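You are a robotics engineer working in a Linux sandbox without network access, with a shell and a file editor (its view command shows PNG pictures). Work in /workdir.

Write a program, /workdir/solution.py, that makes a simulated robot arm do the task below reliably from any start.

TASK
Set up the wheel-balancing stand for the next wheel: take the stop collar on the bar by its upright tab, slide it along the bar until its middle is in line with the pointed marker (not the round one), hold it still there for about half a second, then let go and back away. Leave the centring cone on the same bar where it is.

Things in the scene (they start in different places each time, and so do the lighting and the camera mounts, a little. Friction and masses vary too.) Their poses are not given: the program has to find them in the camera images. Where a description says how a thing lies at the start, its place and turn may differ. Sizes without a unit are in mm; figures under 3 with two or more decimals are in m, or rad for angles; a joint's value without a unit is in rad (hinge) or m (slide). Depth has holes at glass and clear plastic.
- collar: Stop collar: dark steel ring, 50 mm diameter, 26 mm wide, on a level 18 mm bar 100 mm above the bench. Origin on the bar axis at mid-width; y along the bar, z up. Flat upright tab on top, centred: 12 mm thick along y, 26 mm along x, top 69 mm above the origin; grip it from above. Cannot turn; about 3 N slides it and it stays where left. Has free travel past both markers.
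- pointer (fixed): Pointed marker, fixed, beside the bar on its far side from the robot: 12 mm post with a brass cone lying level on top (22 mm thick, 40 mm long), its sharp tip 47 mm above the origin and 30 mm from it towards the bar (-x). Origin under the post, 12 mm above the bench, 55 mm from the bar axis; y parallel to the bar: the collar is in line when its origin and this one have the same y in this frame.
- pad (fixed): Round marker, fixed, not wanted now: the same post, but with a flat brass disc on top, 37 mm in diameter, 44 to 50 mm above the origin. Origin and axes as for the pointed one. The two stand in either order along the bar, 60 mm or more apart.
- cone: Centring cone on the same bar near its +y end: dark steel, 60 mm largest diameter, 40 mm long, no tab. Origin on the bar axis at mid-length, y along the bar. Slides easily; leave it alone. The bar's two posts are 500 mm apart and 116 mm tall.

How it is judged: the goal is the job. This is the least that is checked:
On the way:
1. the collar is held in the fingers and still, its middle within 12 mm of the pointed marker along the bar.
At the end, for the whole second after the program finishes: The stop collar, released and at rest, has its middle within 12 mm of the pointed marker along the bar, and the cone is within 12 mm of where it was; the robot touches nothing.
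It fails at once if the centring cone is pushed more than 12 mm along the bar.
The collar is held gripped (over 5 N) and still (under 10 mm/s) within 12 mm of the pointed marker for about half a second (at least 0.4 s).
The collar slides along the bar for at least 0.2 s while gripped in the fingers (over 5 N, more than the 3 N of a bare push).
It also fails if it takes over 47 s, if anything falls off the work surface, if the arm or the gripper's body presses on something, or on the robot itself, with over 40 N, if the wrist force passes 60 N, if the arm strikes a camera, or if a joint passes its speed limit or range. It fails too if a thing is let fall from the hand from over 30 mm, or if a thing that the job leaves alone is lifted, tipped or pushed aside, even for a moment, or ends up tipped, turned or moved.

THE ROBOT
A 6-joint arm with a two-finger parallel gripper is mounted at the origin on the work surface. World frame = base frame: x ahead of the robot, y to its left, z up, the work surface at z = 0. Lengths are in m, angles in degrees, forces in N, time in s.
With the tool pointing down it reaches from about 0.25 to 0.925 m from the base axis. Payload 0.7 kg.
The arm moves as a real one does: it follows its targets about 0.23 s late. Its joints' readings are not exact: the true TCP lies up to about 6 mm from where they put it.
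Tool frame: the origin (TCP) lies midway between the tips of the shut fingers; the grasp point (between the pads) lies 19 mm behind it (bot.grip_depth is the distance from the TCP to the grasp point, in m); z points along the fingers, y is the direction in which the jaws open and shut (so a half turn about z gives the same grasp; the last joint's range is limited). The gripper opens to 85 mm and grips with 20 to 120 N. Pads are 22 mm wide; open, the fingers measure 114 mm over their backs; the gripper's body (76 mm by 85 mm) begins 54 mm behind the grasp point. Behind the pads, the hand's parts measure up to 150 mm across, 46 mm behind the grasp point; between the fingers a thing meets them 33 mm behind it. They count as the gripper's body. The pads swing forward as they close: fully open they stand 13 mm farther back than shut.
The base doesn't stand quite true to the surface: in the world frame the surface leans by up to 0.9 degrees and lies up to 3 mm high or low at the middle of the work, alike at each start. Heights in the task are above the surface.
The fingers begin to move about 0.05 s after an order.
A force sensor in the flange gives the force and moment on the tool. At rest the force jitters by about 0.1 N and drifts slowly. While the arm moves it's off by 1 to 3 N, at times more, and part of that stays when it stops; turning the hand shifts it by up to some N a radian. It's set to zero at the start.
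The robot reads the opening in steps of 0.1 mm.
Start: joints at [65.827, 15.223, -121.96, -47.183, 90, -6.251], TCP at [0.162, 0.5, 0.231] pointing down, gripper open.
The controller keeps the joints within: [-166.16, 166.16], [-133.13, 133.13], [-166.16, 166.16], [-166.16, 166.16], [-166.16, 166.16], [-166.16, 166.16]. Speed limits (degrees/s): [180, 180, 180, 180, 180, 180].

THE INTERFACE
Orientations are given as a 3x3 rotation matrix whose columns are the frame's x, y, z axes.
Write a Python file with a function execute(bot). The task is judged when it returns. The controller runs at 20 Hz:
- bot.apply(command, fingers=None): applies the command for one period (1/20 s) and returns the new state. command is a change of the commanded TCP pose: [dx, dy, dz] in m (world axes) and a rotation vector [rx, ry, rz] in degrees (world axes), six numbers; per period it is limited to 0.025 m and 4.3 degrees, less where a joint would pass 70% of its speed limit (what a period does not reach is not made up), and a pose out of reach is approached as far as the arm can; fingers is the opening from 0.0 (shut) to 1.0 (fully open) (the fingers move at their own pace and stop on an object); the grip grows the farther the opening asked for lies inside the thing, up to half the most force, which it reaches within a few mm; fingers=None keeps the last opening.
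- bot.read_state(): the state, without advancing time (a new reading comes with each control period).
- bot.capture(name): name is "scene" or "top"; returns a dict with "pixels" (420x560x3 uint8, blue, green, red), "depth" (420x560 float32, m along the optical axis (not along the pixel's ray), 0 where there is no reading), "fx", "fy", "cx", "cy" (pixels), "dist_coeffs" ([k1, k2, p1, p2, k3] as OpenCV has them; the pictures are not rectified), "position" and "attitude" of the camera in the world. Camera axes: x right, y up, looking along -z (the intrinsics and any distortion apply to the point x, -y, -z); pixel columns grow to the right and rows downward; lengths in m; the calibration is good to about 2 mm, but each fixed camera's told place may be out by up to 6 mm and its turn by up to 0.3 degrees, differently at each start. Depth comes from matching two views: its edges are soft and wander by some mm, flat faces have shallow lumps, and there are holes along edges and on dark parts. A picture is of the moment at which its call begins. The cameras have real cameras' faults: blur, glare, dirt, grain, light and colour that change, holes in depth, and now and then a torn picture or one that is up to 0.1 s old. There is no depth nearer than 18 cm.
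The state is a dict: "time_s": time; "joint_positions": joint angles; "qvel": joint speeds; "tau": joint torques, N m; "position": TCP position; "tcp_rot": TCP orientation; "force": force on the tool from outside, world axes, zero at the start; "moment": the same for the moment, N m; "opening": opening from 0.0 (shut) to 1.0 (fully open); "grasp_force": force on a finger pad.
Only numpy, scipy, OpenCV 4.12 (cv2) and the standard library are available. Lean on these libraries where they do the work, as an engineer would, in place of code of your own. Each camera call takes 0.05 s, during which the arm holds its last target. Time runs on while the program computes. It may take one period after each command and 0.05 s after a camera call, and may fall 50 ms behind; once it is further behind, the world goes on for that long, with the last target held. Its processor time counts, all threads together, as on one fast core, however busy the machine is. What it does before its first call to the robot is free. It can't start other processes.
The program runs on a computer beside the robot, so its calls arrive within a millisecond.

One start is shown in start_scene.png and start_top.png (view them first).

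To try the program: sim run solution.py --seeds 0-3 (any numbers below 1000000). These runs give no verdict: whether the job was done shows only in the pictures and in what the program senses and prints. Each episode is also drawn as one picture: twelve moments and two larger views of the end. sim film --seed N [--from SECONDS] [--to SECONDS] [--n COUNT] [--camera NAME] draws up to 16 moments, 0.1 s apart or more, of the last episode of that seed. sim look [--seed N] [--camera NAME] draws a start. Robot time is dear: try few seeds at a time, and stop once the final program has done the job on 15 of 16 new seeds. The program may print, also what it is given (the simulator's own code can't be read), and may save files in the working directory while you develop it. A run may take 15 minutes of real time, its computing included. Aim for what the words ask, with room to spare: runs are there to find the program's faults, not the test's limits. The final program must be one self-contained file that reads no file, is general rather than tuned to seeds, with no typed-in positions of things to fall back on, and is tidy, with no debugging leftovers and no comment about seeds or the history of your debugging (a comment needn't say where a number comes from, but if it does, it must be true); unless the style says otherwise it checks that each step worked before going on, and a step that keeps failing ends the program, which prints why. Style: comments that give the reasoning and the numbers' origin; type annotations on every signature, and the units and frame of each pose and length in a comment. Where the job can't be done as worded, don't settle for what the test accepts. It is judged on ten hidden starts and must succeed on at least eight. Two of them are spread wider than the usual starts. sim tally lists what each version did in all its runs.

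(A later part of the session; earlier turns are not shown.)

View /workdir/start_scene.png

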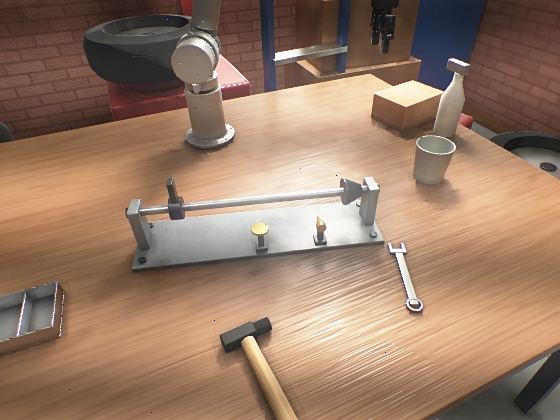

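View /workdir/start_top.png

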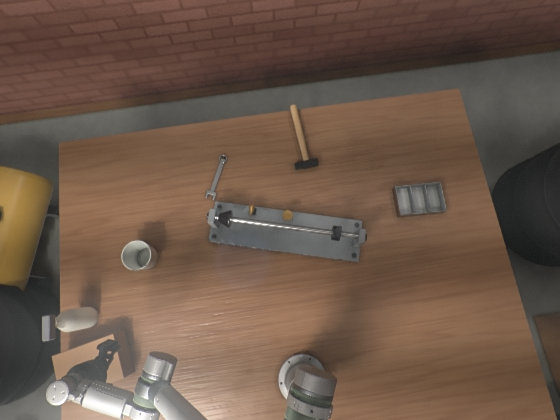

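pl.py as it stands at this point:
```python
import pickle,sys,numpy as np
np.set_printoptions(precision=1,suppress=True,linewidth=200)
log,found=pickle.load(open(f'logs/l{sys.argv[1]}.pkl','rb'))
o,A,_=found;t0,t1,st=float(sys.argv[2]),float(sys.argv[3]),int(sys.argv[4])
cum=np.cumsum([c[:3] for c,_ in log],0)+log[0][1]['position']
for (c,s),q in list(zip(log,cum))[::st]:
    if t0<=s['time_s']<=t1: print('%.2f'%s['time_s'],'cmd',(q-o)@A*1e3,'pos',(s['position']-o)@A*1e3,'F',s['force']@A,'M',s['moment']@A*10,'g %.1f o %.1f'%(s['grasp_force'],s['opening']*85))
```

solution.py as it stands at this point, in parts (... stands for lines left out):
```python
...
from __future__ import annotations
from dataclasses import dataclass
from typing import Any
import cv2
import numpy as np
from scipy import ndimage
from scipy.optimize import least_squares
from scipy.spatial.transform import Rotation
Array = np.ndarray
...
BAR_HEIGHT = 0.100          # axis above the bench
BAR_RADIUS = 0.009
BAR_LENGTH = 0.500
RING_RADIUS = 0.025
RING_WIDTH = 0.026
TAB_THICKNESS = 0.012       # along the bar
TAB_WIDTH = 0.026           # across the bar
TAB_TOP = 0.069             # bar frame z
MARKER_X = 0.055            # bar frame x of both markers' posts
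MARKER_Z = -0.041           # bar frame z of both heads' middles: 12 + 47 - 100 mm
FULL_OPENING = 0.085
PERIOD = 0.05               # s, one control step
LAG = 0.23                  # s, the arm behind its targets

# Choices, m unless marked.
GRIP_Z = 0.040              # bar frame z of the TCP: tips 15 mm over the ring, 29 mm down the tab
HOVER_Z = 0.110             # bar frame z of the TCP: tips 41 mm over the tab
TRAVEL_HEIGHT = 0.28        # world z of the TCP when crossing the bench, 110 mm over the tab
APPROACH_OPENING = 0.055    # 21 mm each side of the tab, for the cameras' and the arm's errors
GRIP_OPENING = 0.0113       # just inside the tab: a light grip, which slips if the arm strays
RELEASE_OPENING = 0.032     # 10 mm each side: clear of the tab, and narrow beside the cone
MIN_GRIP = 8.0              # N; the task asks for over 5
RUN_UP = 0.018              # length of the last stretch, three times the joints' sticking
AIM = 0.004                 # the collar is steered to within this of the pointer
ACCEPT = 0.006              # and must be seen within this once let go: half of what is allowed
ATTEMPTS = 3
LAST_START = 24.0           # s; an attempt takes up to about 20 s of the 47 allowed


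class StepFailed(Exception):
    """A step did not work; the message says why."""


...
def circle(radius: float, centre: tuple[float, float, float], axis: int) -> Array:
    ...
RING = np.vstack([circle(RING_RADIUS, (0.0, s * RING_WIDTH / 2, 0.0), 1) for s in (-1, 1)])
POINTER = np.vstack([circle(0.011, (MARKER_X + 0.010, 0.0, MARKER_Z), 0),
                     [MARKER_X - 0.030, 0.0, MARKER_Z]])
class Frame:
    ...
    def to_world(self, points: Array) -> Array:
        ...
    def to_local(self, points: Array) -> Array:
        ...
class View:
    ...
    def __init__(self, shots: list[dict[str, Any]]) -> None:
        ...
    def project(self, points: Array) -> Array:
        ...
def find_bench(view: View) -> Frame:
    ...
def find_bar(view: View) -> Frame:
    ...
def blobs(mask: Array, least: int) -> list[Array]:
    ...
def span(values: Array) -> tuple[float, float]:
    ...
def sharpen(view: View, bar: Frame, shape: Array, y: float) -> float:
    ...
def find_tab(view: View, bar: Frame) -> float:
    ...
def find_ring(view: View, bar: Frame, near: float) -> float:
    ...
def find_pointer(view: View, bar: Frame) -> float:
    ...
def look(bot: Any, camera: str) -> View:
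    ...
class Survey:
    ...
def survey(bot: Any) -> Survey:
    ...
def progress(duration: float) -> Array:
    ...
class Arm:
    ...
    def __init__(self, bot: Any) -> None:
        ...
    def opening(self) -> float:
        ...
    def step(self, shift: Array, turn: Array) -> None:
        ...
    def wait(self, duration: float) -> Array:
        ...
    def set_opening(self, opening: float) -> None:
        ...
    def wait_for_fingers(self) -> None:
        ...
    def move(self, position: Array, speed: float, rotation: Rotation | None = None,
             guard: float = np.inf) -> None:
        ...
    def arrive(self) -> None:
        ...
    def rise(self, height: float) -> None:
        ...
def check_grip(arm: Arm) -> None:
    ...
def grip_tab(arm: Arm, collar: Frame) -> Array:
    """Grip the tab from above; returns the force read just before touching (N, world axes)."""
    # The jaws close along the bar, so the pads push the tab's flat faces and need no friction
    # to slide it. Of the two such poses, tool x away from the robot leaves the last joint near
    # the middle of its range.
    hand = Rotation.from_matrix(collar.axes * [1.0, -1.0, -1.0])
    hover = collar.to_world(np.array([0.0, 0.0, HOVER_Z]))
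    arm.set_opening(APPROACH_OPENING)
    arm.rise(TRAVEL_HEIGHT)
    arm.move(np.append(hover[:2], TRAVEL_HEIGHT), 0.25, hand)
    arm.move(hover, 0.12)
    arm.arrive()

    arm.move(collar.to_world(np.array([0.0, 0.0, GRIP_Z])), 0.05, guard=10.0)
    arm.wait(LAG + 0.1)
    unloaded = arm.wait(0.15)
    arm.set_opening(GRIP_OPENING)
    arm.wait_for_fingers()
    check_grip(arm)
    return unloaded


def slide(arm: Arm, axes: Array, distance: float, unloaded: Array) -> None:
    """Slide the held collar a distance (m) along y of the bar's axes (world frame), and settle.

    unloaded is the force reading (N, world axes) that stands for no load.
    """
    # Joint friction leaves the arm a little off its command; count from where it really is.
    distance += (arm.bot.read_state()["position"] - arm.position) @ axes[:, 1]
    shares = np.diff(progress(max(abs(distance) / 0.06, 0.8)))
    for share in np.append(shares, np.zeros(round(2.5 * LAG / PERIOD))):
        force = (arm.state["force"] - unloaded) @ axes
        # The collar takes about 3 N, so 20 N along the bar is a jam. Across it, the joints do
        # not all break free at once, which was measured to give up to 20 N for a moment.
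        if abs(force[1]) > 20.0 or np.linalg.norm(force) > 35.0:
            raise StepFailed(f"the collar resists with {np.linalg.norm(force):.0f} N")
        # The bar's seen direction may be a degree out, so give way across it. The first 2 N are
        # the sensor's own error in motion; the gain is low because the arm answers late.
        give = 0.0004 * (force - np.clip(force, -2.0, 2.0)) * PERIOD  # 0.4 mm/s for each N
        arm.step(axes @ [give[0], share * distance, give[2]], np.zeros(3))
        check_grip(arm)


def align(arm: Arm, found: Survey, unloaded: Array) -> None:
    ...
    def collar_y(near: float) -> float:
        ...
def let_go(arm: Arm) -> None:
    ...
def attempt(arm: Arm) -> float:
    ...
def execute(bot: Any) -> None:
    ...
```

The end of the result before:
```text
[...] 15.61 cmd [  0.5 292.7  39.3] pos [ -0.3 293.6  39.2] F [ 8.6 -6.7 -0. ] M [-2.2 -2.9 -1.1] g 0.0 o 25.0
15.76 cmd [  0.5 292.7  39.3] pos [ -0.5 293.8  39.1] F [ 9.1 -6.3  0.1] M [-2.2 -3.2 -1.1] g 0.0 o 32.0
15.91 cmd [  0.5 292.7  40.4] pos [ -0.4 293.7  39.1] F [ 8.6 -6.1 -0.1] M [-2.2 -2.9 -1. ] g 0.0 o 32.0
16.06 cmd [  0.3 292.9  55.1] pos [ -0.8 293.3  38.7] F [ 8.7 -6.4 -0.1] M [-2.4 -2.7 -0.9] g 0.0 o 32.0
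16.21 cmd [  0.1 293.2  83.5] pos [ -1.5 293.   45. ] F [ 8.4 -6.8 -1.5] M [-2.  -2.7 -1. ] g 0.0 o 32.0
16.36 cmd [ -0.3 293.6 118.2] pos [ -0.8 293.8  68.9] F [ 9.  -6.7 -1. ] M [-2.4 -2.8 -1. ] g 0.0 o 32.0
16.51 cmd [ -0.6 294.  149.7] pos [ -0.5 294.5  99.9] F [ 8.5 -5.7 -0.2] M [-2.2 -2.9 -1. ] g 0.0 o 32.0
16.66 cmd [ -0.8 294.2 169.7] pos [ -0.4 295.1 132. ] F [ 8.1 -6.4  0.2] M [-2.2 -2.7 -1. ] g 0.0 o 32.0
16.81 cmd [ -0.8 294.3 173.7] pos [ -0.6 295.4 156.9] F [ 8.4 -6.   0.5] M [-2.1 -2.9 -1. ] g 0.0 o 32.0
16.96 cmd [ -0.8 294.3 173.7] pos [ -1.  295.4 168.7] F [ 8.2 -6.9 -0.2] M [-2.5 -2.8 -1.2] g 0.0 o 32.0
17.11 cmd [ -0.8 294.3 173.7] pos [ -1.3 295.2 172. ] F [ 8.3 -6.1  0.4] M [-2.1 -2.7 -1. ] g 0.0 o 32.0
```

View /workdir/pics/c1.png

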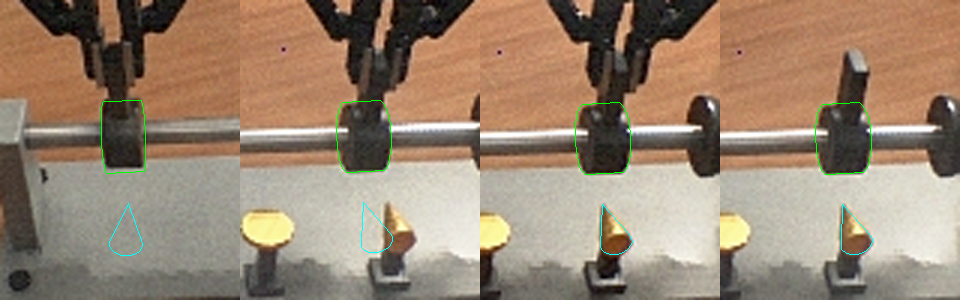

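```bash
cd /workdir; python3 - <<'E'
s=open('solution.py').read()
s=s.replace('''    arm.set_opening(GRIP_OPENING)
    arm.wait_for_fingers()
    check_grip(arm)
''','''    # The grip was measured at about 25 N for each mm asked inside the tab; tighten if it is weak.
    for opening in GRIP_OPENING - 0.0004 * np.arange(5):
        arm.set_opening(opening)
        arm.wait_for_fingers()
        if arm.state["grasp_force"] > 1.5 * MIN_GRIP:
            break
    check_grip(arm)
''')
s=s.replace("GRIP_OPENING = 0.0113       # just inside the tab: a light grip, which slips if the arm strays","GRIP_OPENING = 0.0113       # 0.7 mm inside the tab: a light grip keeps side loads low")
s=s.replace("LAST_START = 24.0           # s; an attempt takes up to about 20 s of the 47 allowed","LAST_START = 22.0           # s; going back and trying again takes about 23 s of the 47 allowed")
open('solution.py','w').write(s)
E
cat solution.py wrap.txt > dev.py; sim run dev.py --seeds 3-5;  sim run dev.py --seeds 8-9; python3 -c "
import cv2,numpy as np
I=[cv2.imread(f'pics/c{k}.png') for k in range(2,7)];W=max(i.shape[1] for i in I)
cv2.imwrite('pics/cc.png',np.vstack([np.pad(i,((0,0),(0,W-i.shape[1]),(0,0))) for i in I]))"
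```

View /workdir/pics/cc.png

```text
seed 3: ran (15.91 s, 0.06 s of it while the program computed)
  peaks (forces smoothed over 0.04 s; joint_speed as a share of its limit): {'wrist_N': 29.68, 'joint_speed': 0.28}
  printed:
      collar [582. -55. 100.] yaw 3.6 travel 127
      ring off -4.1
      ring off 0.2
      ring off 0.6
      ring off 1.0
    Done: the collar is seen +1.0 mm from the pointed marker.
    log 2
      grip min/med 17.5 18.3 gap 11.7
seed 4: ran (18.57 s, 0.28 s of it while the program computed)
  peaks (forces smoothed over 0.04 s; joint_speed as a share of its limit): {'wrist_N': 28.11, 'joint_speed': 0.31}
  printed:
      collar [ 557. -180.  100.] yaw -16.3 travel 255
      ring off -1.3
      ring off -0.3
      ring off 0.5
      ring off 0.7
    Done: the collar is seen +0.7 mm from the pointed marker.
    log 4
      grip min/med 15.5 17.9 gap 11.7
seed 5: ran (16.32 s, 0.22 s of it while the program computed)
  peaks (forces smoothed over 0.04 s; joint_speed as a share of its limit): {'wrist_N': 30.59, 'joint_speed': 0.34}
  printed:
      collar [446. -96. 100.] yaw -8.5 travel 157
      ring off -2.2
      ring off 0.1
      ring off 0.8
      ring off 0.7
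    Done: the collar is seen +0.7 mm from the pointed marker.
    log 3
      grip min/med 17.1 19.4 gap 11.7
seed 3 drawn, picture: /workdir/pics/film_15_3.png
seed 4 drawn, picture: /workdir/pics/film_15_4.png
seed 5 drawn, picture: /workdir/pics/film_15_5.png
3 run
seed 8: ran (18.22 s, 0.47 s of it while the program computed)
  peaks (forces smoothed over 0.04 s; joint_speed as a share of its limit): {'wrist_N': 23.85, 'joint_speed': 0.32}
  printed:
      collar [ 496. -105.   99.] yaw 12.0 travel 240
      ring off -4.6
      ring off 2.7
      ring off 0.4
      ring off 0.3
    Done: the collar is seen +0.3 mm from the pointed marker.
    log 5
      grip min/med 16.7 18.4 gap 11.7
seed 9: ran (18.74 s, 0.14 s of it while the program computed)
  peaks (forces smoothed over 0.04 s; joint_speed as a share of its limit): {'wrist_N': 22.35, 'joint_speed': 0.28}
  printed:
      collar [ 649. -198.   98.] yaw 11.5 travel 259
      ring off -0.4
      ring off 2.8
      ring off 0.1
      ring off 0.4
    Done: the collar is seen +0.4 mm from the pointed marker.
    log 6
      grip min/med 16.3 17.1 gap 11.7
seed 8 drawn, picture: /workdir/pics/film_17_8.png
seed 9 drawn, picture: /workdir/pics/film_17_9.png
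2 run
```

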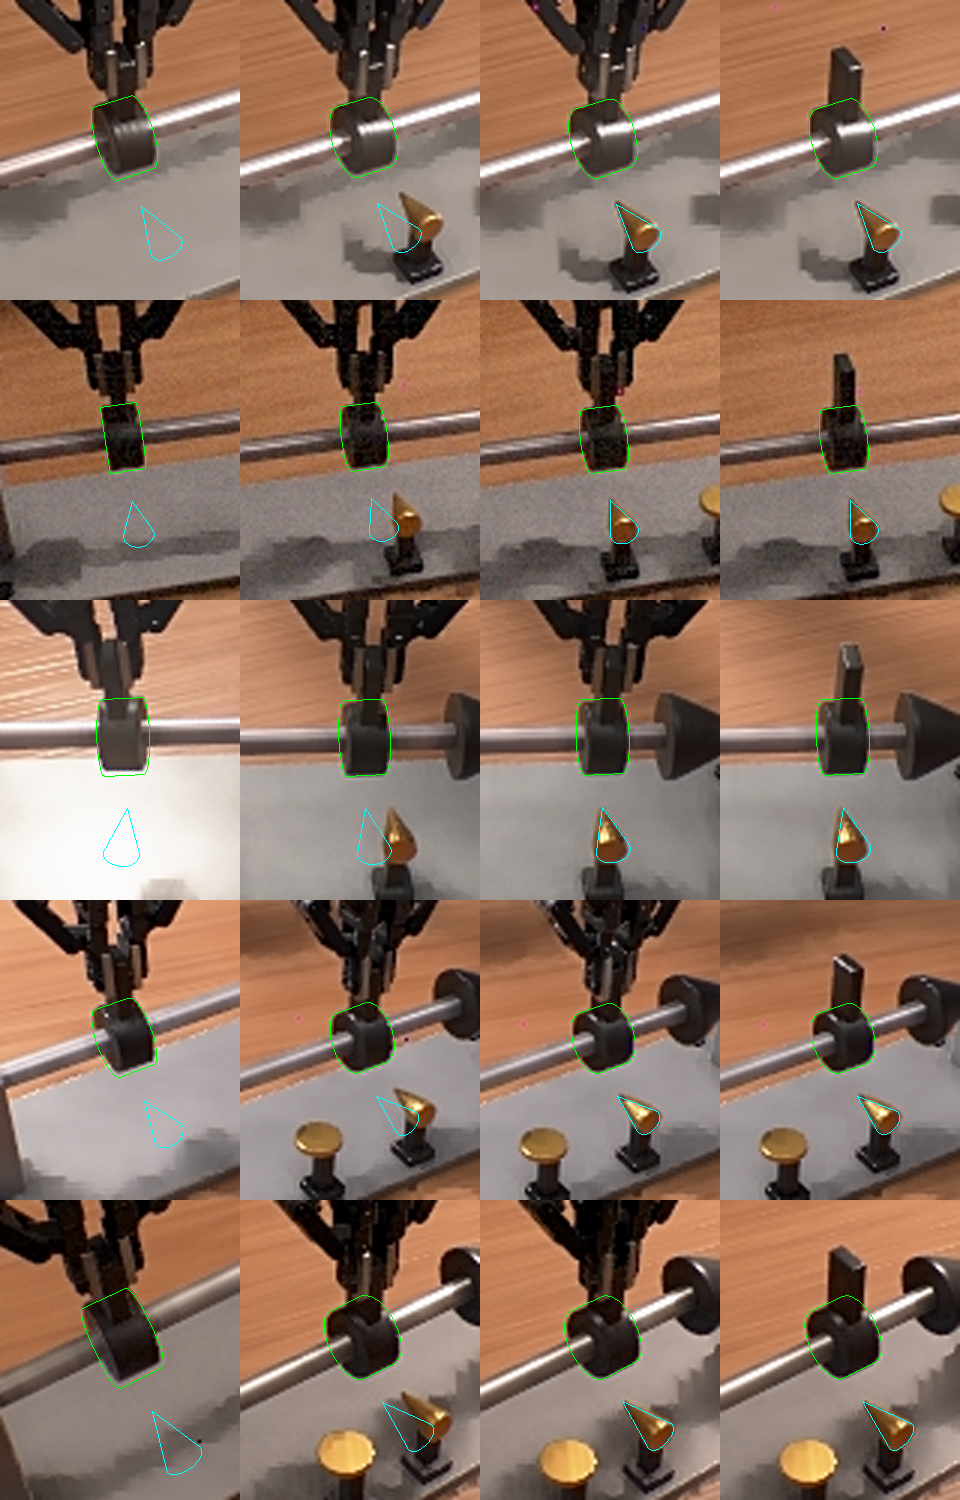

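```bash
cd /workdir; python3 pl.py 3 6.3 12.5 2; echo; python3 pl.py 2 6.5 11 3; echo; python3 pl.py 4 6.8 13 3
```

```text
6.37 cmd [ 0. -0. 40.] pos [-0.  -0.3 45.4] F [ 4.1 -0.9  0.1] M [-0.6 -2.5 -1. ] g 0.0 o 55.0
6.47 cmd [ 0. -0. 40.] pos [-0.  -0.3 42.6] F [ 4.  -0.9  0. ] M [-0.3 -2.3 -1.2] g 0.0 o 55.0
6.57 cmd [ 0. -0. 40.] pos [ 0.  -0.3 41.4] F [ 4.1 -0.8  0.3] M [-0.5 -2.4 -1.1] g 0.0 o 55.0
6.67 cmd [ 0. -0. 40.] pos [ 0.1 -0.3 40.9] F [ 4.3 -1.1  0.3] M [-0.6 -2.5 -1.2] g 0.0 o 55.0
6.77 cmd [ 0. -0. 40.] pos [ 0.1 -0.3 40.8] F [ 4.2 -1.2  0.4] M [-0.7 -2.4 -1.1] g 0.0 o 55.0
6.87 cmd [ 0. -0. 40.] pos [ 0.1 -0.3 40.7] F [ 4.1 -1.2  0.2] M [-0.7 -2.4 -1. ] g 0.0 o 55.0
6.97 cmd [ 0. -0. 40.] pos [ 0.1 -0.3 40.7] F [ 4.1 -1.2  0.2] M [-0.6 -2.6 -1.3] g 0.0 o 49.1
7.07 cmd [ 0. -0. 40.] pos [ 0.1 -0.3 40.6] F [ 4.1 -1.1  0.1] M [-0.7 -2.5 -1. ] g 0.0 o 34.4
7.17 cmd [ 0. -0. 40.] pos [ 0.1 -0.3 40.6] F [ 3.9 -1.2  0.4] M [-0.7 -2.5 -0.9] g 0.0 o 19.4
7.27 cmd [ 0. -0. 40.] pos [ 0.2  0.1 40.6] F [ 1.5 -1.8  3.9] M [-1.   2.3  1.7] g 18.9 o 11.7
7.37 cmd [ 0. -0. 40.] pos [ 0.2  0.1 40.6] F [ 1.7 -1.7  3.8] M [-0.6  1.9  1.7] g 18.9 o 11.7
7.72 cmd [-0.   0.6 40. ] pos [ 0.2  0.1 40.6] F [ 2.  -2.9  3. ] M [-2.8  0.5  1.6] g 18.8 o 11.7
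7.82 cmd [-0.   2.5 40.1] pos [ 0.1  0.1 40.6] F [ 2.5 -4.4  2.7] M [-5.2 -0.2  1.4] g 18.7 o 11.7
7.92 cmd [-0.   5.6 40.1] pos [ 0.2  0.8 40.6] F [ 0.7 -4.5  4.5] M [-5.2  3.2  1.5] g 18.9 o 11.7
8.02 cmd [-0.1  9.8 40.2] pos [ 0.2  2.6 40.6] F [-0.9 -4.   8.2] M [-5.4  6.3  1.5] g 19.4 o 11.7
8.12 cmd [-0.2 15.1 40.5] pos [ 0.2  5.4 40.6] F [-4.2 -4.8 13.3] M [-5.2 12.1  1.7] g 20.1 o 11.7
8.22 cmd [-0.5 21.5 41. ] pos [ 0.3  9.2 40.5] F [-7.9 -5.  19.6] M [-5.6 18.3  2. ] g 21.1 o 11.7
8.32 cmd [-1.  28.6 41.8] pos [ 0.3 14.1 40.5] F [-10.7  -4.8  26.7] M [-5.6 24.3  1.8] g 22.1 o 11.7
8.42 cmd [-1.4 36.6 42.6] pos [ 0.2 20.2 40.6] F [-3.5 -4.5 13.4] M [-5.7 10.9  1.6] g 20.5 o 11.7
8.52 cmd [-1.6 45.1 42.9] pos [ 0.1 27.1 40.7] F [ 4.8 -4.7  2.4] M [-5.5 -4.8  1.6] g 18.9 o 11.7
8.62 cmd [-1.4 54.1 42.9] pos [-0.1 34.8 40.8] F [ 19.5  -4.3 -12.1] M [ -5.7 -31.4   1.5] g 17.8 o 11.7
8.72 cmd [-0.8 63.3 42.4] pos [-0.2 43.2 40.8] F [ 26.7  -5.  -14.3] M [ -5.8 -42.7   1.4] g 17.6 o 11.7
8.82 cmd [ 0.  72.7 41.9] pos [-0.3 52.  40.8] F [ 26.7  -4.8 -16. ] M [ -5.9 -43.8   1.8] g 17.4 o 11.7
8.92 cmd [ 0.9 82.1 41.3] pos [-0.3 61.  40.9] F [ 26.2  -4.7 -19.6] M [ -6.1 -41.9   1.5] g 17.3 o 11.7
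9.02 cmd [ 1.6 91.3 40.6] pos [-0.4 70.3 41. ] F [ 24.1  -4.6 -21.2] M [ -6.2 -39.    1.8] g 17.1 o 11.7
9.12 cmd [  2.3 100.   39.9] pos [-0.2 79.5 40.9] F [13.  -4.1 -5.8] M [ -6.  -18.6   1.5] g 18.9 o 11.7
9.22 cmd [  2.4 108.3  39.8] pos [-0.1 88.7 40.8] F [ 2.9 -4.7  6.1] M [-6.5  0.2  1.8] g 20.4 o 11.7
9.32 cmd [  2.4 115.8  40.1] pos [ 0.  97.6 40.8] F [-3.8 -4.7 14.9] M [-7.1 13.   2. ] g 21.4 o 11.7
9.42 cmd [  2.1 122.6  40.6] pos [  0.  105.9  40.8] F [-4.3 -4.1 14.7] M [-6.7 14.   2. ] g 21.3 o 11.7
9.52 cmd [  1.9 128.4  41.1] pos [ -0.  113.5  40.8] F [-1.  -5.   9.8] M [-6.7  7.8  1.9] g 20.7 o 11.7
9.62 cmd [  1.8 133.2  41.3] pos [ -0.1 120.3  40.9] F [ 3.7 -4.7  4.3] M [-6.3 -0.7  1.8] g 19.9 o 11.7
9.72 cmd [  1.8 136.9  41.4] pos [ -0.1 126.3  40.9] F [ 3.1 -4.1  2.9] M [-6.6  0.7  1.8] g 19.8 o 11.7
9.82 cmd [  1.8 139.4  41.4] pos [ -0.1 131.5  40.9] F [-0.2 -4.3  3.5] M [-6.5  5.1  1.7] g 19.9 o 11.7
9.92 cmd [  1.7 140.6  41.5] pos [ -0.1 135.5  40.9] F [-1.  -4.2  3.6] M [-6.7  6.5  1.8] g 19.8 o 11.7
10.02 cmd [  1.5 140.8  41.5] pos [ -0.1 138.2  40.9] F [ 0.5 -4.5  2.2] M [-6.6  4.3  1.7] g 19.7 o 11.7
10.12 cmd [  1.5 140.8  41.5] pos [ -0.1 139.8  40.9] F [-0.2 -4.1  1.5] M [-6.6  5.7  1.7] g 19.5 o 11.7
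10.22 cmd [  1.4 140.8  41.5] pos [ -0.1 140.5  40.9] F [ 0.6 -4.4  0.6] M [-6.4  4.2  1.8] g 19.5 o 11.7
10.32 cmd [  1.3 140.8  41.5] pos [ -0.1 140.7  40.9] F [-0.1 -4.6 -0. ] M [-6.5  5.2  1.8] g 19.6 o 11.7
10.42 cmd [  1.2 140.8  41.5] pos [ -0.1 140.8  40.9] F [ 0.8 -4.3 -0.5] M [-6.4  4.1  1.7] g 19.5 o 11.7
10.52 cmd [  1.2 140.8  41.5] pos [ -0.1 140.9  40.9] F [-0.9 -4.1 -1.6] M [-6.6  6.6  1.7] g 19.4 o 11.7
10.87 cmd [  1.  141.   41.5] pos [ -0.1 140.9  40.9] F [-0.9 -4.2 -1.5] M [-6.6  6.9  1.9] g 19.5 o 11.7
10.97 cmd [  0.9 142.3  41.5] pos [ -0.1 140.9  40.9] F [-0.7 -4.2 -1.6] M [-6.6  6.6  1.8] g 19.6 o 11.7
11.07 cmd [  0.8 144.8  41.5] pos [ -0.1 141.3  40.9] F [ 2.8 -4.4 -4.2] M [-6.7 -0.1  1.7] g 19.4 o 11.7
11.17 cmd [  0.8 148.1  41.3] pos [ -0.1 142.6  40.9] F [ 1.6 -4.4 -5.7] M [-7.   2.3  1.8] g 19.1 o 11.7
11.27 cmd [  0.8 151.6  41.1] pos [ -0.1 144.9  40.9] F [ 1.3 -4.5 -6.5] M [-7.1  2.5  1.8] g 19.0 o 11.7
11.37 cmd [  0.8 154.8  41. ] pos [ -0.1 147.9  40.9] F [ 0.3 -4.5 -6.8] M [-7.   4.5  1.8] g 18.9 o 11.7
11.47 cmd [  0.7 157.3  40.8] pos [ -0.1 151.2  40.9] F [-1.  -4.3 -4.8] M [-7.1  6.8  1.7] g 18.9 o 11.7
11.57 cmd [  0.6 158.7  40.6] pos [ -0.  154.3  40.9] F [-1.4 -4.3 -3.8] M [-7.3  8.3  1.6] g 19.0 o 11.7
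11.67 cmd [  0.4 158.8  40.6] pos [ -0.  156.8  40.9] F [-1.7 -4.1 -2.4] M [-7.1  9.   1.6] g 19.0 o 11.7
11.77 cmd [  0.2 158.8  40.6] pos [ -0.  158.3  40.9] F [-2.  -4.4 -2.4] M [-7.5  8.5  2. ] g 19.0 o 11.7
11.87 cmd [  0.1 158.8  40.5] pos [ -0.  159.   40.9] F [-1.  -4.6 -2.4] M [-7.5  7.1  1.9] g 19.0 o 11.7
11.97 cmd [ -0.  158.8  40.5] pos [ -0.1 159.2  40.9] F [ 0.1 -4.5 -2.9] M [-7.3  5.2  1.8] g 19.0 o 11.7
12.07 cmd [ -0.1 158.8  40.4] pos [ -0.1 159.3  40.9] F [ 0.3 -4.6 -2.7] M [-7.4  4.9  1.9] g 19.1 o 11.7
12.17 cmd [ -0.2 158.8  40.4] pos [ -0.1 159.3  40.9] F [ 0.2 -4.5 -2.1] M [-7.3  5.2  1.9] g 19.2 o 11.7

6.61 cmd [ 0.  0. 40.] pos [ 0.  -0.3 41.3] F [ 0.2 -1.5  0.1] M [-0.2 -0.1 -0.2] g 0.0 o 55.0
6.76 cmd [ 0.  0. 40.] pos [ 0.1 -0.3 40.9] F [ 0.3 -1.3  0.2] M [-0.1 -0.1 -0.1] g 0.0 o 55.0
6.91 cmd [ 0.  0. 40.] pos [ 0.1 -0.3 40.7] F [ 0.1 -1.7  0.4] M [-0.1  0.  -0.2] g 0.0 o 55.0
7.06 cmd [ 0.  0. 40.] pos [ 0.1 -0.3 40.6] F [ 0.2 -1.6  0.3] M [-0.3  0.1 -0.2] g 0.0 o 41.9
7.21 cmd [ 0.  0. 40.] pos [ 0.1 -0.1 40.6] F [0.  5.8 2.6] M [10.9  1.   0.6] g 2.1 o 19.4
7.36 cmd [ 0.  0. 40.] pos [ 0.2 -0.1 40.7] F [-2.6  0.9  4.1] M [5.8 4.4 2.4] g 18.3 o 11.7
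7.76 cmd [-0.   0.8 40.1] pos [ 0.2 -0.1 40.7] F [-2.3 -1.2  4.2] M [2.6 3.9 2.2] g 18.2 o 11.7
7.91 cmd [-0.   4.8 40.2] pos [ 0.2 -0.  40.7] F [-2.3 -4.8  3.2] M [-3.3  4.2  2.1] g 18.4 o 11.7
8.06 cmd [-0.1 11.9 40.4] pos [ 0.4  2.3 40.6] F [-7.6 -5.2 12.7] M [-3.7 14.   2.5] g 20.0 o 11.7
8.21 cmd [-0.7 21.8 41.3] pos [ 0.6  7.2 40.5] F [-17.   -5.9  25. ] M [-3.5 30.1  2.7] g 22.4 o 11.7
8.36 cmd [-1.4 33.9 42.5] pos [ 0.4 15.8 40.7] F [-7.4 -5.7 15.9] M [-4.  13.9  2.7] g 21.0 o 11.7
8.51 cmd [-1.6 47.3 43.1] pos [ 0.2 26.9 40.8] F [ 2.  -5.8  5.3] M [-4.1 -3.8  2.3] g 19.4 o 11.7
8.66 cmd [-1.4 61.3 43.2] pos [ 0.1 40.  40.9] F [ 8.9 -5.1 -1.8] M [ -4.4 -16.9   2.1] g 18.1 o 11.7
8.81 cmd [-1.  75.  43.1] pos [ 0.1 53.6 40.9] F [ 8.6 -5.9 -1.8] M [ -4.5 -16.4   2. ] g 18.1 o 11.7
8.96 cmd [-0.7 87.6 43.1] pos [ 0.2 67.3 41. ] F [ 6.8 -5.6 -0.2] M [ -4.4 -12.4   2. ] g 18.3 o 11.7
9.11 cmd [-0.4 98.3 43.1] pos [ 0.3 80.3 41. ] F [ 4.2 -5.3  1.5] M [-4.4 -7.9  2.1] g 18.4 o 11.7
9.26 cmd [ -0.3 106.4  43.1] pos [ 0.3 92.  41. ] F [ 5.8 -5.4 -1.9] M [ -4.3 -12.1   1.9] g 17.9 o 11.7
9.41 cmd [ -0.1 111.5  43.1] pos [  0.3 101.3  41.1] F [ 7.8 -5.3 -1.1] M [ -4.2 -15.4   2. ] g 18.0 o 11.7
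9.56 cmd [  0.4 113.2  43.1] pos [  0.3 107.9  41.1] F [11.2 -5.7 -0.4] M [ -4.  -21.1   1.8] g 18.0 o 11.7
9.71 cmd [  1.  113.2  43.1] pos [  0.2 111.3  41.1] F [13.  -5.3 -1.2] M [ -4.1 -25.2   1.9] g 17.9 o 11.7
9.86 cmd [  1.6 113.2  43.1] pos [  0.2 112.4  41.1] F [12.  -5.2 -2.8] M [ -3.9 -23.4   1.9] g 17.8 o 11.7
10.01 cmd [  2.2 113.2  43. ] pos [  0.3 112.7  41.1] F [10.  -5.3 -4.5] M [ -4.  -19.1   2.1] g 17.7 o 11.7
10.16 cmd [  2.6 113.2  42.8] pos [  0.3 112.8  41.1] F [ 8.  -5.1 -4.1] M [ -4.1 -15.2   1.9] g 17.7 o 11.7
10.56 cmd [  2.9 114.7  42.7] pos [  0.4 112.9  41.1] F [ 5.3 -5.  -3.6] M [ -4.1 -11.1   2. ] g 17.8 o 11.7
10.71 cmd [  3.1 118.6  42.6] pos [  0.4 113.8  41.1] F [ 5.1 -5.5 -4.1] M [ -4.1 -10.5   1.9] g 17.8 o 11.7
10.86 cmd [  3.3 123.7  42.4] pos [  0.4 116.6  41.1] F [ 5.7 -5.1 -5.5] M [ -4.1 -11.3   2.1] g 17.7 o 11.7

6.81 cmd [-0. -0. 40.] pos [-0.  -0.3 45.1] F [-0.6  5.5 -0.1] M [ 1.7  0.2 -0.6] g 0.0 o 55.0
6.96 cmd [-0. -0. 40.] pos [-0.  -0.3 41.8] F [-0.1  5.   0.4] M [ 1.4  0.1 -0.5] g 0.0 o 55.0
7.11 cmd [-0. -0. 40.] pos [ 0.1 -0.3 40.9] F [-0.3  4.9  0.3] M [ 1.5  0.1 -0.3] g 0.0 o 55.0
7.26 cmd [-0. -0. 40.] pos [ 0.1 -0.3 40.8] F [0.  5.3 0.6] M [ 1.5  0.2 -0.4] g 0.0 o 55.0
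7.41 cmd [-0. -0. 40.] pos [ 0.1 -0.3 40.7] F [0.  5.2 0.2] M [ 1.4 -0.  -0.6] g 0.0 o 49.1
7.56 cmd [-0. -0. 40.] pos [ 0.1 -0.3 40.6] F [-0.   5.3  0.2] M [ 1.4  0.  -0.5] g 0.0 o 26.9
7.71 cmd [-0. -0. 40.] pos [ 0.1 -0.1 40.6] F [-2.7  6.4  3.7] M [3.7 4.6 1.6] g 17.1 o 11.7
8.11 cmd [-0.   0.1 40. ] pos [ 0.1 -0.1 40.6] F [-2.   4.5  2.9] M [0.5 3.4 1.5] g 17.0 o 11.7
8.26 cmd [-0.   1.5 40. ] pos [ 0.1 -0.  40.6] F [-1.6  3.7  2.6] M [-1.   2.5  1.4] g 17.0 o 11.7
8.41 cmd [-0.   4.5 40. ] pos [ 0.1  0.6 40.6] F [-2.7  2.3  2.6] M [-3.2  4.2  1.3] g 17.0 o 11.7
8.56 cmd [-0.1  9.1 40.1] pos [ 0.2  3.  40.6] F [-3.5  1.8  5.2] M [-3.5  5.6  1.2] g 17.4 o 11.7
8.71 cmd [-0.2 15.2 40.3] pos [ 0.2  7.  40.6] F [-5.4  1.8  8.9] M [-3.6  9.6  1.3] g 17.8 o 11.7
8.86 cmd [-0.5 22.7 40.8] pos [ 0.3 12.3 40.6] F [-7.5  1.3 12.3] M [-3.6 13.2  1.3] g 18.3 o 11.7
9.01 cmd [-0.8 31.6 41.4] pos [ 0.3 19.1 40.6] F [-8.3  1.6 15.1] M [-3.7 14.5  1.4] g 18.7 o 11.7
9.16 cmd [-1.1 41.8 42.2] pos [ 0.3 27.3 40.6] F [-5.7  1.9 16.4] M [-4.   9.8  1.3] g 18.9 o 11.7
9.31 cmd [-1.2 52.9 42.9] pos [ 0.2 36.7 40.6] F [5.9 1.4 7. ] M [ -4.2 -11.4   1.3] g 17.7 o 11.7
9.46 cmd [-0.7 65.  43. ] pos [ 0.1 47.2 40.7] F [17.8  1.  -2.9] M [ -4.3 -32.6   1.3] g 16.5 o 11.7
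9.61 cmd [ 0.4 77.9 42.6] pos [-0.1 58.7 40.8] F [ 23.6   1.  -15.5] M [ -4.4 -41.5   1.5] g 15.7 o 11.7
9.76 cmd [ 1.7 91.3 41.7] pos [-0.3 71.  41. ] F [ 20.2   1.2 -16.4] M [ -4.3 -36.4   1.5] g 15.5 o 11.6
9.91 cmd [  2.5 105.1  41.1] pos [ 0.1 84.1 40.9] F [ 6.4  1.3 -2.8] M [ -4.4 -11.9   1.7] g 17.4 o 11.7
10.06 cmd [  2.6 119.1  41.1] pos [ 0.3 97.9 40.9] F [-2.3  1.4  4.7] M [-4.8  4.2  1.6] g 18.6 o 11.7
10.21 cmd [  2.4 133.1  41.3] pos [  0.4 112.3  40.8] F [-5.4  2.4  7.2] M [-4.9 10.7  1.4] g 18.8 o 11.7
10.36 cmd [  2.3 146.9  41.6] pos [  0.5 126.2  40.8] F [-3.6  1.7  4. ] M [-4.9  7.1  1.3] g 18.4 o 11.7
10.51 cmd [  2.2 160.4  41.6] pos [  0.6 140.2  40.8] F [-5.1  1.4  3. ] M [-5.1  8.4  1.3] g 18.3 o 11.7
10.66 cmd [  2.  173.2  41.6] pos [  0.6 153.9  40.8] F [-3.5  1.6  1.7] M [-5.3  6.   1.4] g 18.0 o 11.7
10.81 cmd [  1.9 185.3  41.6] pos [  0.7 167.1  40.8] F [-3.8  1.3  0.4] M [-5.5  7.2  1.2] g 17.8 o 11.7
10.96 cmd [  1.8 196.5  41.6] pos [  0.8 179.6  40.8] F [-3.1  1.8 -1.5] M [-5.6  6.1  1.3] g 17.5 o 11.7
11.11 cmd [  1.7 206.6  41.6] pos [  0.9 191.2  40.9] F [-3.1  1.6 -4.4] M [-5.5  4.8  1.3] g 17.2 o 11.7
11.26 cmd [  1.7 215.5  41.4] pos [  0.9 201.7  40.9] F [-2.4  2.  -6.6] M [-5.5  3.4  1.4] g 16.8 o 11.7
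11.41 cmd [  1.6 223.1  41. ] pos [  1.  211.2  40.9] F [-2.2  2.1 -8.6] M [-5.4  3.2  1.4] g 16.6 o 11.7
11.56 cmd [  1.6 229.2  40.6] pos [  1.1 219.4  40.8] F [-2.8  1.7 -8.5] M [-5.6  4.7  1.2] g 16.6 o 11.7
11.71 cmd [  1.6 233.8  40.2] pos [  1.2 226.4  40.8] F [-3.6  2.1 -7.1] M [-5.9  7.9  1.2] g 16.8 o 11.7
11.86 cmd [  1.4 236.8  39.9] pos [  1.2 231.9  40.8] F [-5.3  1.8 -5.2] M [-6.  10.6  1.1] g 17.1 o 11.7
12.01 cmd [  1.2 238.2  39.7] pos [  1.3 235.8  40.8] F [-5.4  1.8 -4.2] M [-6.1 11.2  0.9] g 17.2 o 11.7
12.16 cmd [  1.  238.3  39.6] pos [  1.3 238.   40.8] F [-5.   2.3 -3.9] M [-6.  10.6  0.9] g 17.3 o 11.7
12.31 cmd [  0.8 238.3  39.4] pos [  1.3 238.8  40.8] F [-3.8  2.1 -3.9] M [-6.2  8.8  1.1] g 17.4 o 11.7
12.46 cmd [  0.7 238.3  39.3] pos [  1.3 238.9  40.8] F [-4.   2.3 -1.7] M [-6.1  8.9  0.9] g 17.7 o 11.7
12.61 cmd [  0.6 238.3  39.3] pos [  1.3 238.9  40.8] F [-4.5  2.3 -0.7] M [-6.   9.7  1.1] g 17.9 o 11.7
```

```bash
cd /workdir; sed -i 's|abs(distance) / 0.06, 0.8|abs(distance) / 0.032, 1.0|; s|give = 0.0004 \*|give = 0.00025 *|; s|# 0.4 mm/s for each N|# 0.25 mm/s for each N|' solution.py; cat solution.py wrap.txt > dev.py; sim run dev.py --seeds 4-5
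```

```text
seed 4: ran (22.08 s, 0.18 s of it while the program computed)
  peaks (forces smoothed over 0.04 s; joint_speed as a share of its limit): {'wrist_N': 27.7, 'joint_speed': 0.31}
  printed:
      collar [ 557. -180.  100.] yaw -16.4 travel 255
      ring off -0.9
      ring off -0.7
      ring off -0.1
      ring off 0.2
    Done: the collar is seen +0.2 mm from the pointed marker.
    log 8
      grip min/med 15.6 18.0 gap 11.7
seed 5: ran (18.67 s, 0.27 s of it while the program computed)
  peaks (forces smoothed over 0.04 s; joint_speed as a share of its limit): {'wrist_N': 26.26, 'joint_speed': 0.34}
  printed:
      collar [446. -96. 100.] yaw -8.6 travel 157
      ring off -2.8
      ring off 0.4
      ring off 0.5
      ring off 0.8
    Done: the collar is seen +0.8 mm from the pointed marker.
    log 7
      grip min/med 18.1 19.8 gap 11.7
seed 4 drawn, picture: /workdir/pics/film_19_4.png
seed 5 drawn, picture: /workdir/pics/film_19_5.png
2 run
```

```bash
cd /workdir; python3 pl.py 8 8 14 4; python3 - <<'E'
import pickle,numpy as np
np.set_printoptions(precision=2,suppress=True,linewidth=200)
log,f=pickle.load(open('logs/l8.pkl','rb'))
for c,s in log[::5]:
    if 8<s['time_s']<14: print(round(s['time_s'],2),s['joint_positions'],s['tau'])
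E
```

```text
8.13 cmd [-0.   0.1 40. ] pos [ 0.1 -0.1 40.6] F [-1.6  4.2  2.3] M [0.  3.  1.6] g 17.1 o 11.7
8.33 cmd [-0.   0.9 40. ] pos [ 0.1 -0.  40.6] F [-1.4  3.1  2.3] M [-2.4  2.3  1.4] g 17.0 o 11.7
8.53 cmd [-0.   2.6 40. ] pos [ 0.1  0.7 40.6] F [-2.5  2.2  2.4] M [-3.2  4.2  1.4] g 17.1 o 11.7
8.73 cmd [-0.   5.1 40.1] pos [ 0.1  2.5 40.6] F [-2.6  1.8  4.5] M [-3.5  4.6  1.4] g 17.3 o 11.7
8.93 cmd [-0.1  8.5 40.2] pos [ 0.2  5.  40.6] F [-4.1  1.7  7.4] M [-3.6  7.2  1.6] g 17.7 o 11.7
9.13 cmd [-0.2 12.6 40.5] pos [ 0.2  8.2 40.6] F [-5.5  2.  10.4] M [-3.4 10.1  1.4] g 18.0 o 11.7
9.33 cmd [-0.4 17.4 41. ] pos [ 0.3 12.1 40.6] F [-7.   1.9 13. ] M [-3.7 12.4  1.4] g 18.4 o 11.7
9.53 cmd [-0.7 23.  41.5] pos [ 0.3 16.8 40.6] F [-7.7  1.8 15.6] M [-3.7 13.7  1.3] g 18.8 o 11.7
9.73 cmd [-1.  29.3 42.2] pos [ 0.3 22.3 40.6] F [-5.6  1.5 13.3] M [-3.7  9.5  1.4] g 18.7 o 11.7
9.93 cmd [-1.  36.2 42.7] pos [ 0.2 28.5 40.6] F [0.2 1.7 7.5] M [-3.8 -0.9  1.5] g 17.8 o 11.7
10.13 cmd [-1.  43.7 42.8] pos [ 0.1 35.3 40.6] F [7.3 1.5 3.8] M [ -4.  -14.2   1.4] g 17.2 o 11.7
10.33 cmd [-0.5 51.7 42.9] pos [ 0.  42.7 40.7] F [16.   1.2 -0.1] M [ -4.3 -31.    1.4] g 16.8 o 11.7
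10.53 cmd [ 0.2 60.2 42.7] pos [-0.  50.6 40.7] F [ 19.5   1.5 -11.7] M [ -3.9 -36.4   1.3] g 16.0 o 11.7
10.73 cmd [ 1.2 69.1 42.1] pos [-0.1 58.9 40.8] F [ 21.3   1.1 -17.6] M [ -4.2 -38.3   1.6] g 15.6 o 11.7
10.93 cmd [ 1.9 78.4 41.4] pos [ 0.1 67.8 40.8] F [11.3  2.2 -7.4] M [ -3.9 -19.8   1.6] g 16.9 o 11.7
11.13 cmd [ 2.3 87.9 41.3] pos [ 0.3 77.1 40.7] F [3.5 1.9 0.3] M [-4.2 -6.4  1.6] g 17.9 o 11.7
11.33 cmd [ 2.3 97.7 41.3] pos [ 0.4 86.9 40.7] F [-1.6  1.5  2.4] M [-4.6  2.8  1.7] g 18.3 o 11.7
11.53 cmd [  2.2 107.7  41.4] pos [ 0.5 97.  40.7] F [-5.8  2.   3.2] M [-4.7 10.   1.6] g 18.4 o 11.7
11.73 cmd [  2.  117.7  41.4] pos [  0.5 106.9  40.7] F [-3.8  2.1  2.2] M [-4.8  7.2  1.6] g 18.2 o 11.7
11.93 cmd [  1.9 127.7  41.4] pos [  0.6 116.9  40.7] F [-4.2  1.6  1.9] M [-4.9  7.   1.7] g 18.1 o 11.7
12.13 cmd [  1.8 137.7  41.4] pos [  0.6 126.9  40.7] F [-4.1  1.9  0.5] M [-4.9  7.1  1.6] g 17.9 o 11.7
12.33 cmd [  1.7 147.5  41.4] pos [  0.7 136.8  40.7] F [-4.2  1.9 -0.6] M [-5.2  7.3  1.6] g 17.7 o 11.7
12.53 cmd [  1.6 157.1  41.3] pos [  0.7 146.7  40.7] F [-3.8  1.4 -3.7] M [-5.2  7.   1.6] g 17.4 o 11.7
12.73 cmd [  1.5 166.5  41.2] pos [  0.8 156.3  40.8] F [-3.5  1.8 -6.4] M [-5.4  6.3  1.6] g 17.1 o 11.7
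12.93 cmd [  1.5 175.5  40.9] pos [  0.8 165.7  40.8] F [-3.9  1.4 -7.7] M [-5.4  6.5  1.5] g 16.8 o 11.7
13.13 cmd [  1.4 184.1  40.6] pos [  0.9 174.8  40.7] F [-4.1  1.7 -8.7] M [-5.3  7.7  1.5] g 16.8 o 11.7
13.33 cmd [  1.3 192.2  40.3] pos [  1.  183.5  40.7] F [-5.4  2.  -7.3] M [-5.5  9.2  1.3] g 16.9 o 11.7
13.53 cmd [  1.1 199.9  40. ] pos [  1.  191.8  40.7] F [-5.2  1.7 -6.7] M [-5.7  9.9  1.2] g 17.1 o 11.7
13.73 cmd [  0.9 206.9  39.8] pos [  1.1 199.5  40.7] F [-4.8  1.9 -5.8] M [-6.   9.9  1.2] g 17.2 o 11.7
13.93 cmd [  0.8 213.3  39.6] pos [  1.1 206.7  40.7] F [-4.4  2.  -5.2] M [-6.1  9.4  1.2] g 17.3 o 11.7
8.18 [ -23.72   30.87 -117.47  -57.88   90.53   -7.31] [  7.11 -12.23   3.19  -3.52  -0.22   0.35]
8.43 [ -23.69   30.87 -117.47  -57.88   90.49   -7.31] [  8.4  -12.22   3.    -3.43   0.22   0.78]
8.68 [ -23.51   30.87 -117.48  -57.9    90.49   -7.12] [  8.31 -12.49   2.96  -3.25   0.71   0.71]
8.93 [ -23.22   30.87 -117.48  -57.9    90.48   -6.84] [  8.4  -13.45   2.72  -3.12   0.95   0.72]
9.18 [ -22.81   30.87 -117.48  -57.9    90.48   -6.43] [  8.45 -15.55   2.43  -2.94   0.97   0.73]
9.43 [ -22.29   30.86 -117.48  -57.91   90.48   -5.91] [  8.46 -19.09   2.02  -2.6    0.98   0.73]
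9.68 [ -21.66   30.86 -117.48  -57.91   90.48   -5.28] [  8.47 -23.77   1.63  -1.99   1.03   0.75]
9.93 [ -20.92   30.85 -117.48  -57.91   90.49   -4.53] [  8.52 -27.28   1.79  -1.21   1.08   0.72]
10.18 [ -20.08   30.84 -117.47  -57.92   90.51   -3.69] [  8.72 -28.78   2.98  -0.54   0.98   0.72]
10.43 [ -19.16   30.85 -117.44  -57.93   90.52   -2.75] [  9.1  -27.07   4.92   0.26   0.95   0.75]
10.68 [ -18.15   30.86 -117.32  -57.81   90.52   -1.74] [  9.38 -21.52   7.14   0.1    1.     0.77]
10.93 [ -17.07   30.93 -117.12  -57.64   90.52   -0.67] [  9.11 -15.94   9.1   -0.47   1.06   0.76]
11.18 [ -15.93   31.02 -116.88  -57.49   90.52    0.46] [  8.71 -12.24  10.47  -0.8    1.1    0.75]
11.43 [ -14.73   31.12 -116.48  -57.03   90.58    1.65] [  8.18 -11.46  13.25  -1.77   1.15   0.76]
11.68 [ -13.53   31.23 -116.16  -56.82   90.6     2.84] [  8.12 -11.89  13.6   -1.92   1.16   0.72]
11.93 [ -12.32   31.37 -115.81  -56.62   90.62    4.05] [  8.07 -12.65  13.91  -2.03   1.15   0.75]
12.18 [ -11.12   31.53 -115.41  -56.4    90.63    5.25] [  7.99 -13.71  14.67  -2.33   1.15   0.75]
12.43 [  -9.94   31.71 -114.98  -56.16   90.65    6.43] [  7.89 -15.08  15.52  -2.71   1.13   0.75]
12.68 [  -8.79   31.9  -114.52  -55.91   90.66    7.59] [  7.88 -17.05  16.55  -3.14   1.14   0.75]
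12.93 [  -7.69   32.11 -114.05  -55.69   90.67    8.7 ] [  7.82 -18.61  17.45  -3.53   1.12   0.76]
13.18 [  -6.63   32.32 -113.57  -55.48   90.68    9.75] [  7.59 -19.17  18.15  -3.8    1.11   0.71]
13.43 [  -5.64   32.55 -113.09  -55.29   90.69   10.74] [  7.42 -18.46  17.93  -3.72   1.07   0.72]
13.68 [  -4.73   32.76 -112.62  -55.11   90.69   11.65] [  7.35 -18.03  17.59  -3.59   1.07   0.72]
13.93 [  -3.9    32.97 -112.18  -54.93   90.69   12.47] [  7.38 -17.84  17.26  -3.42   1.08   0.7 ]
```

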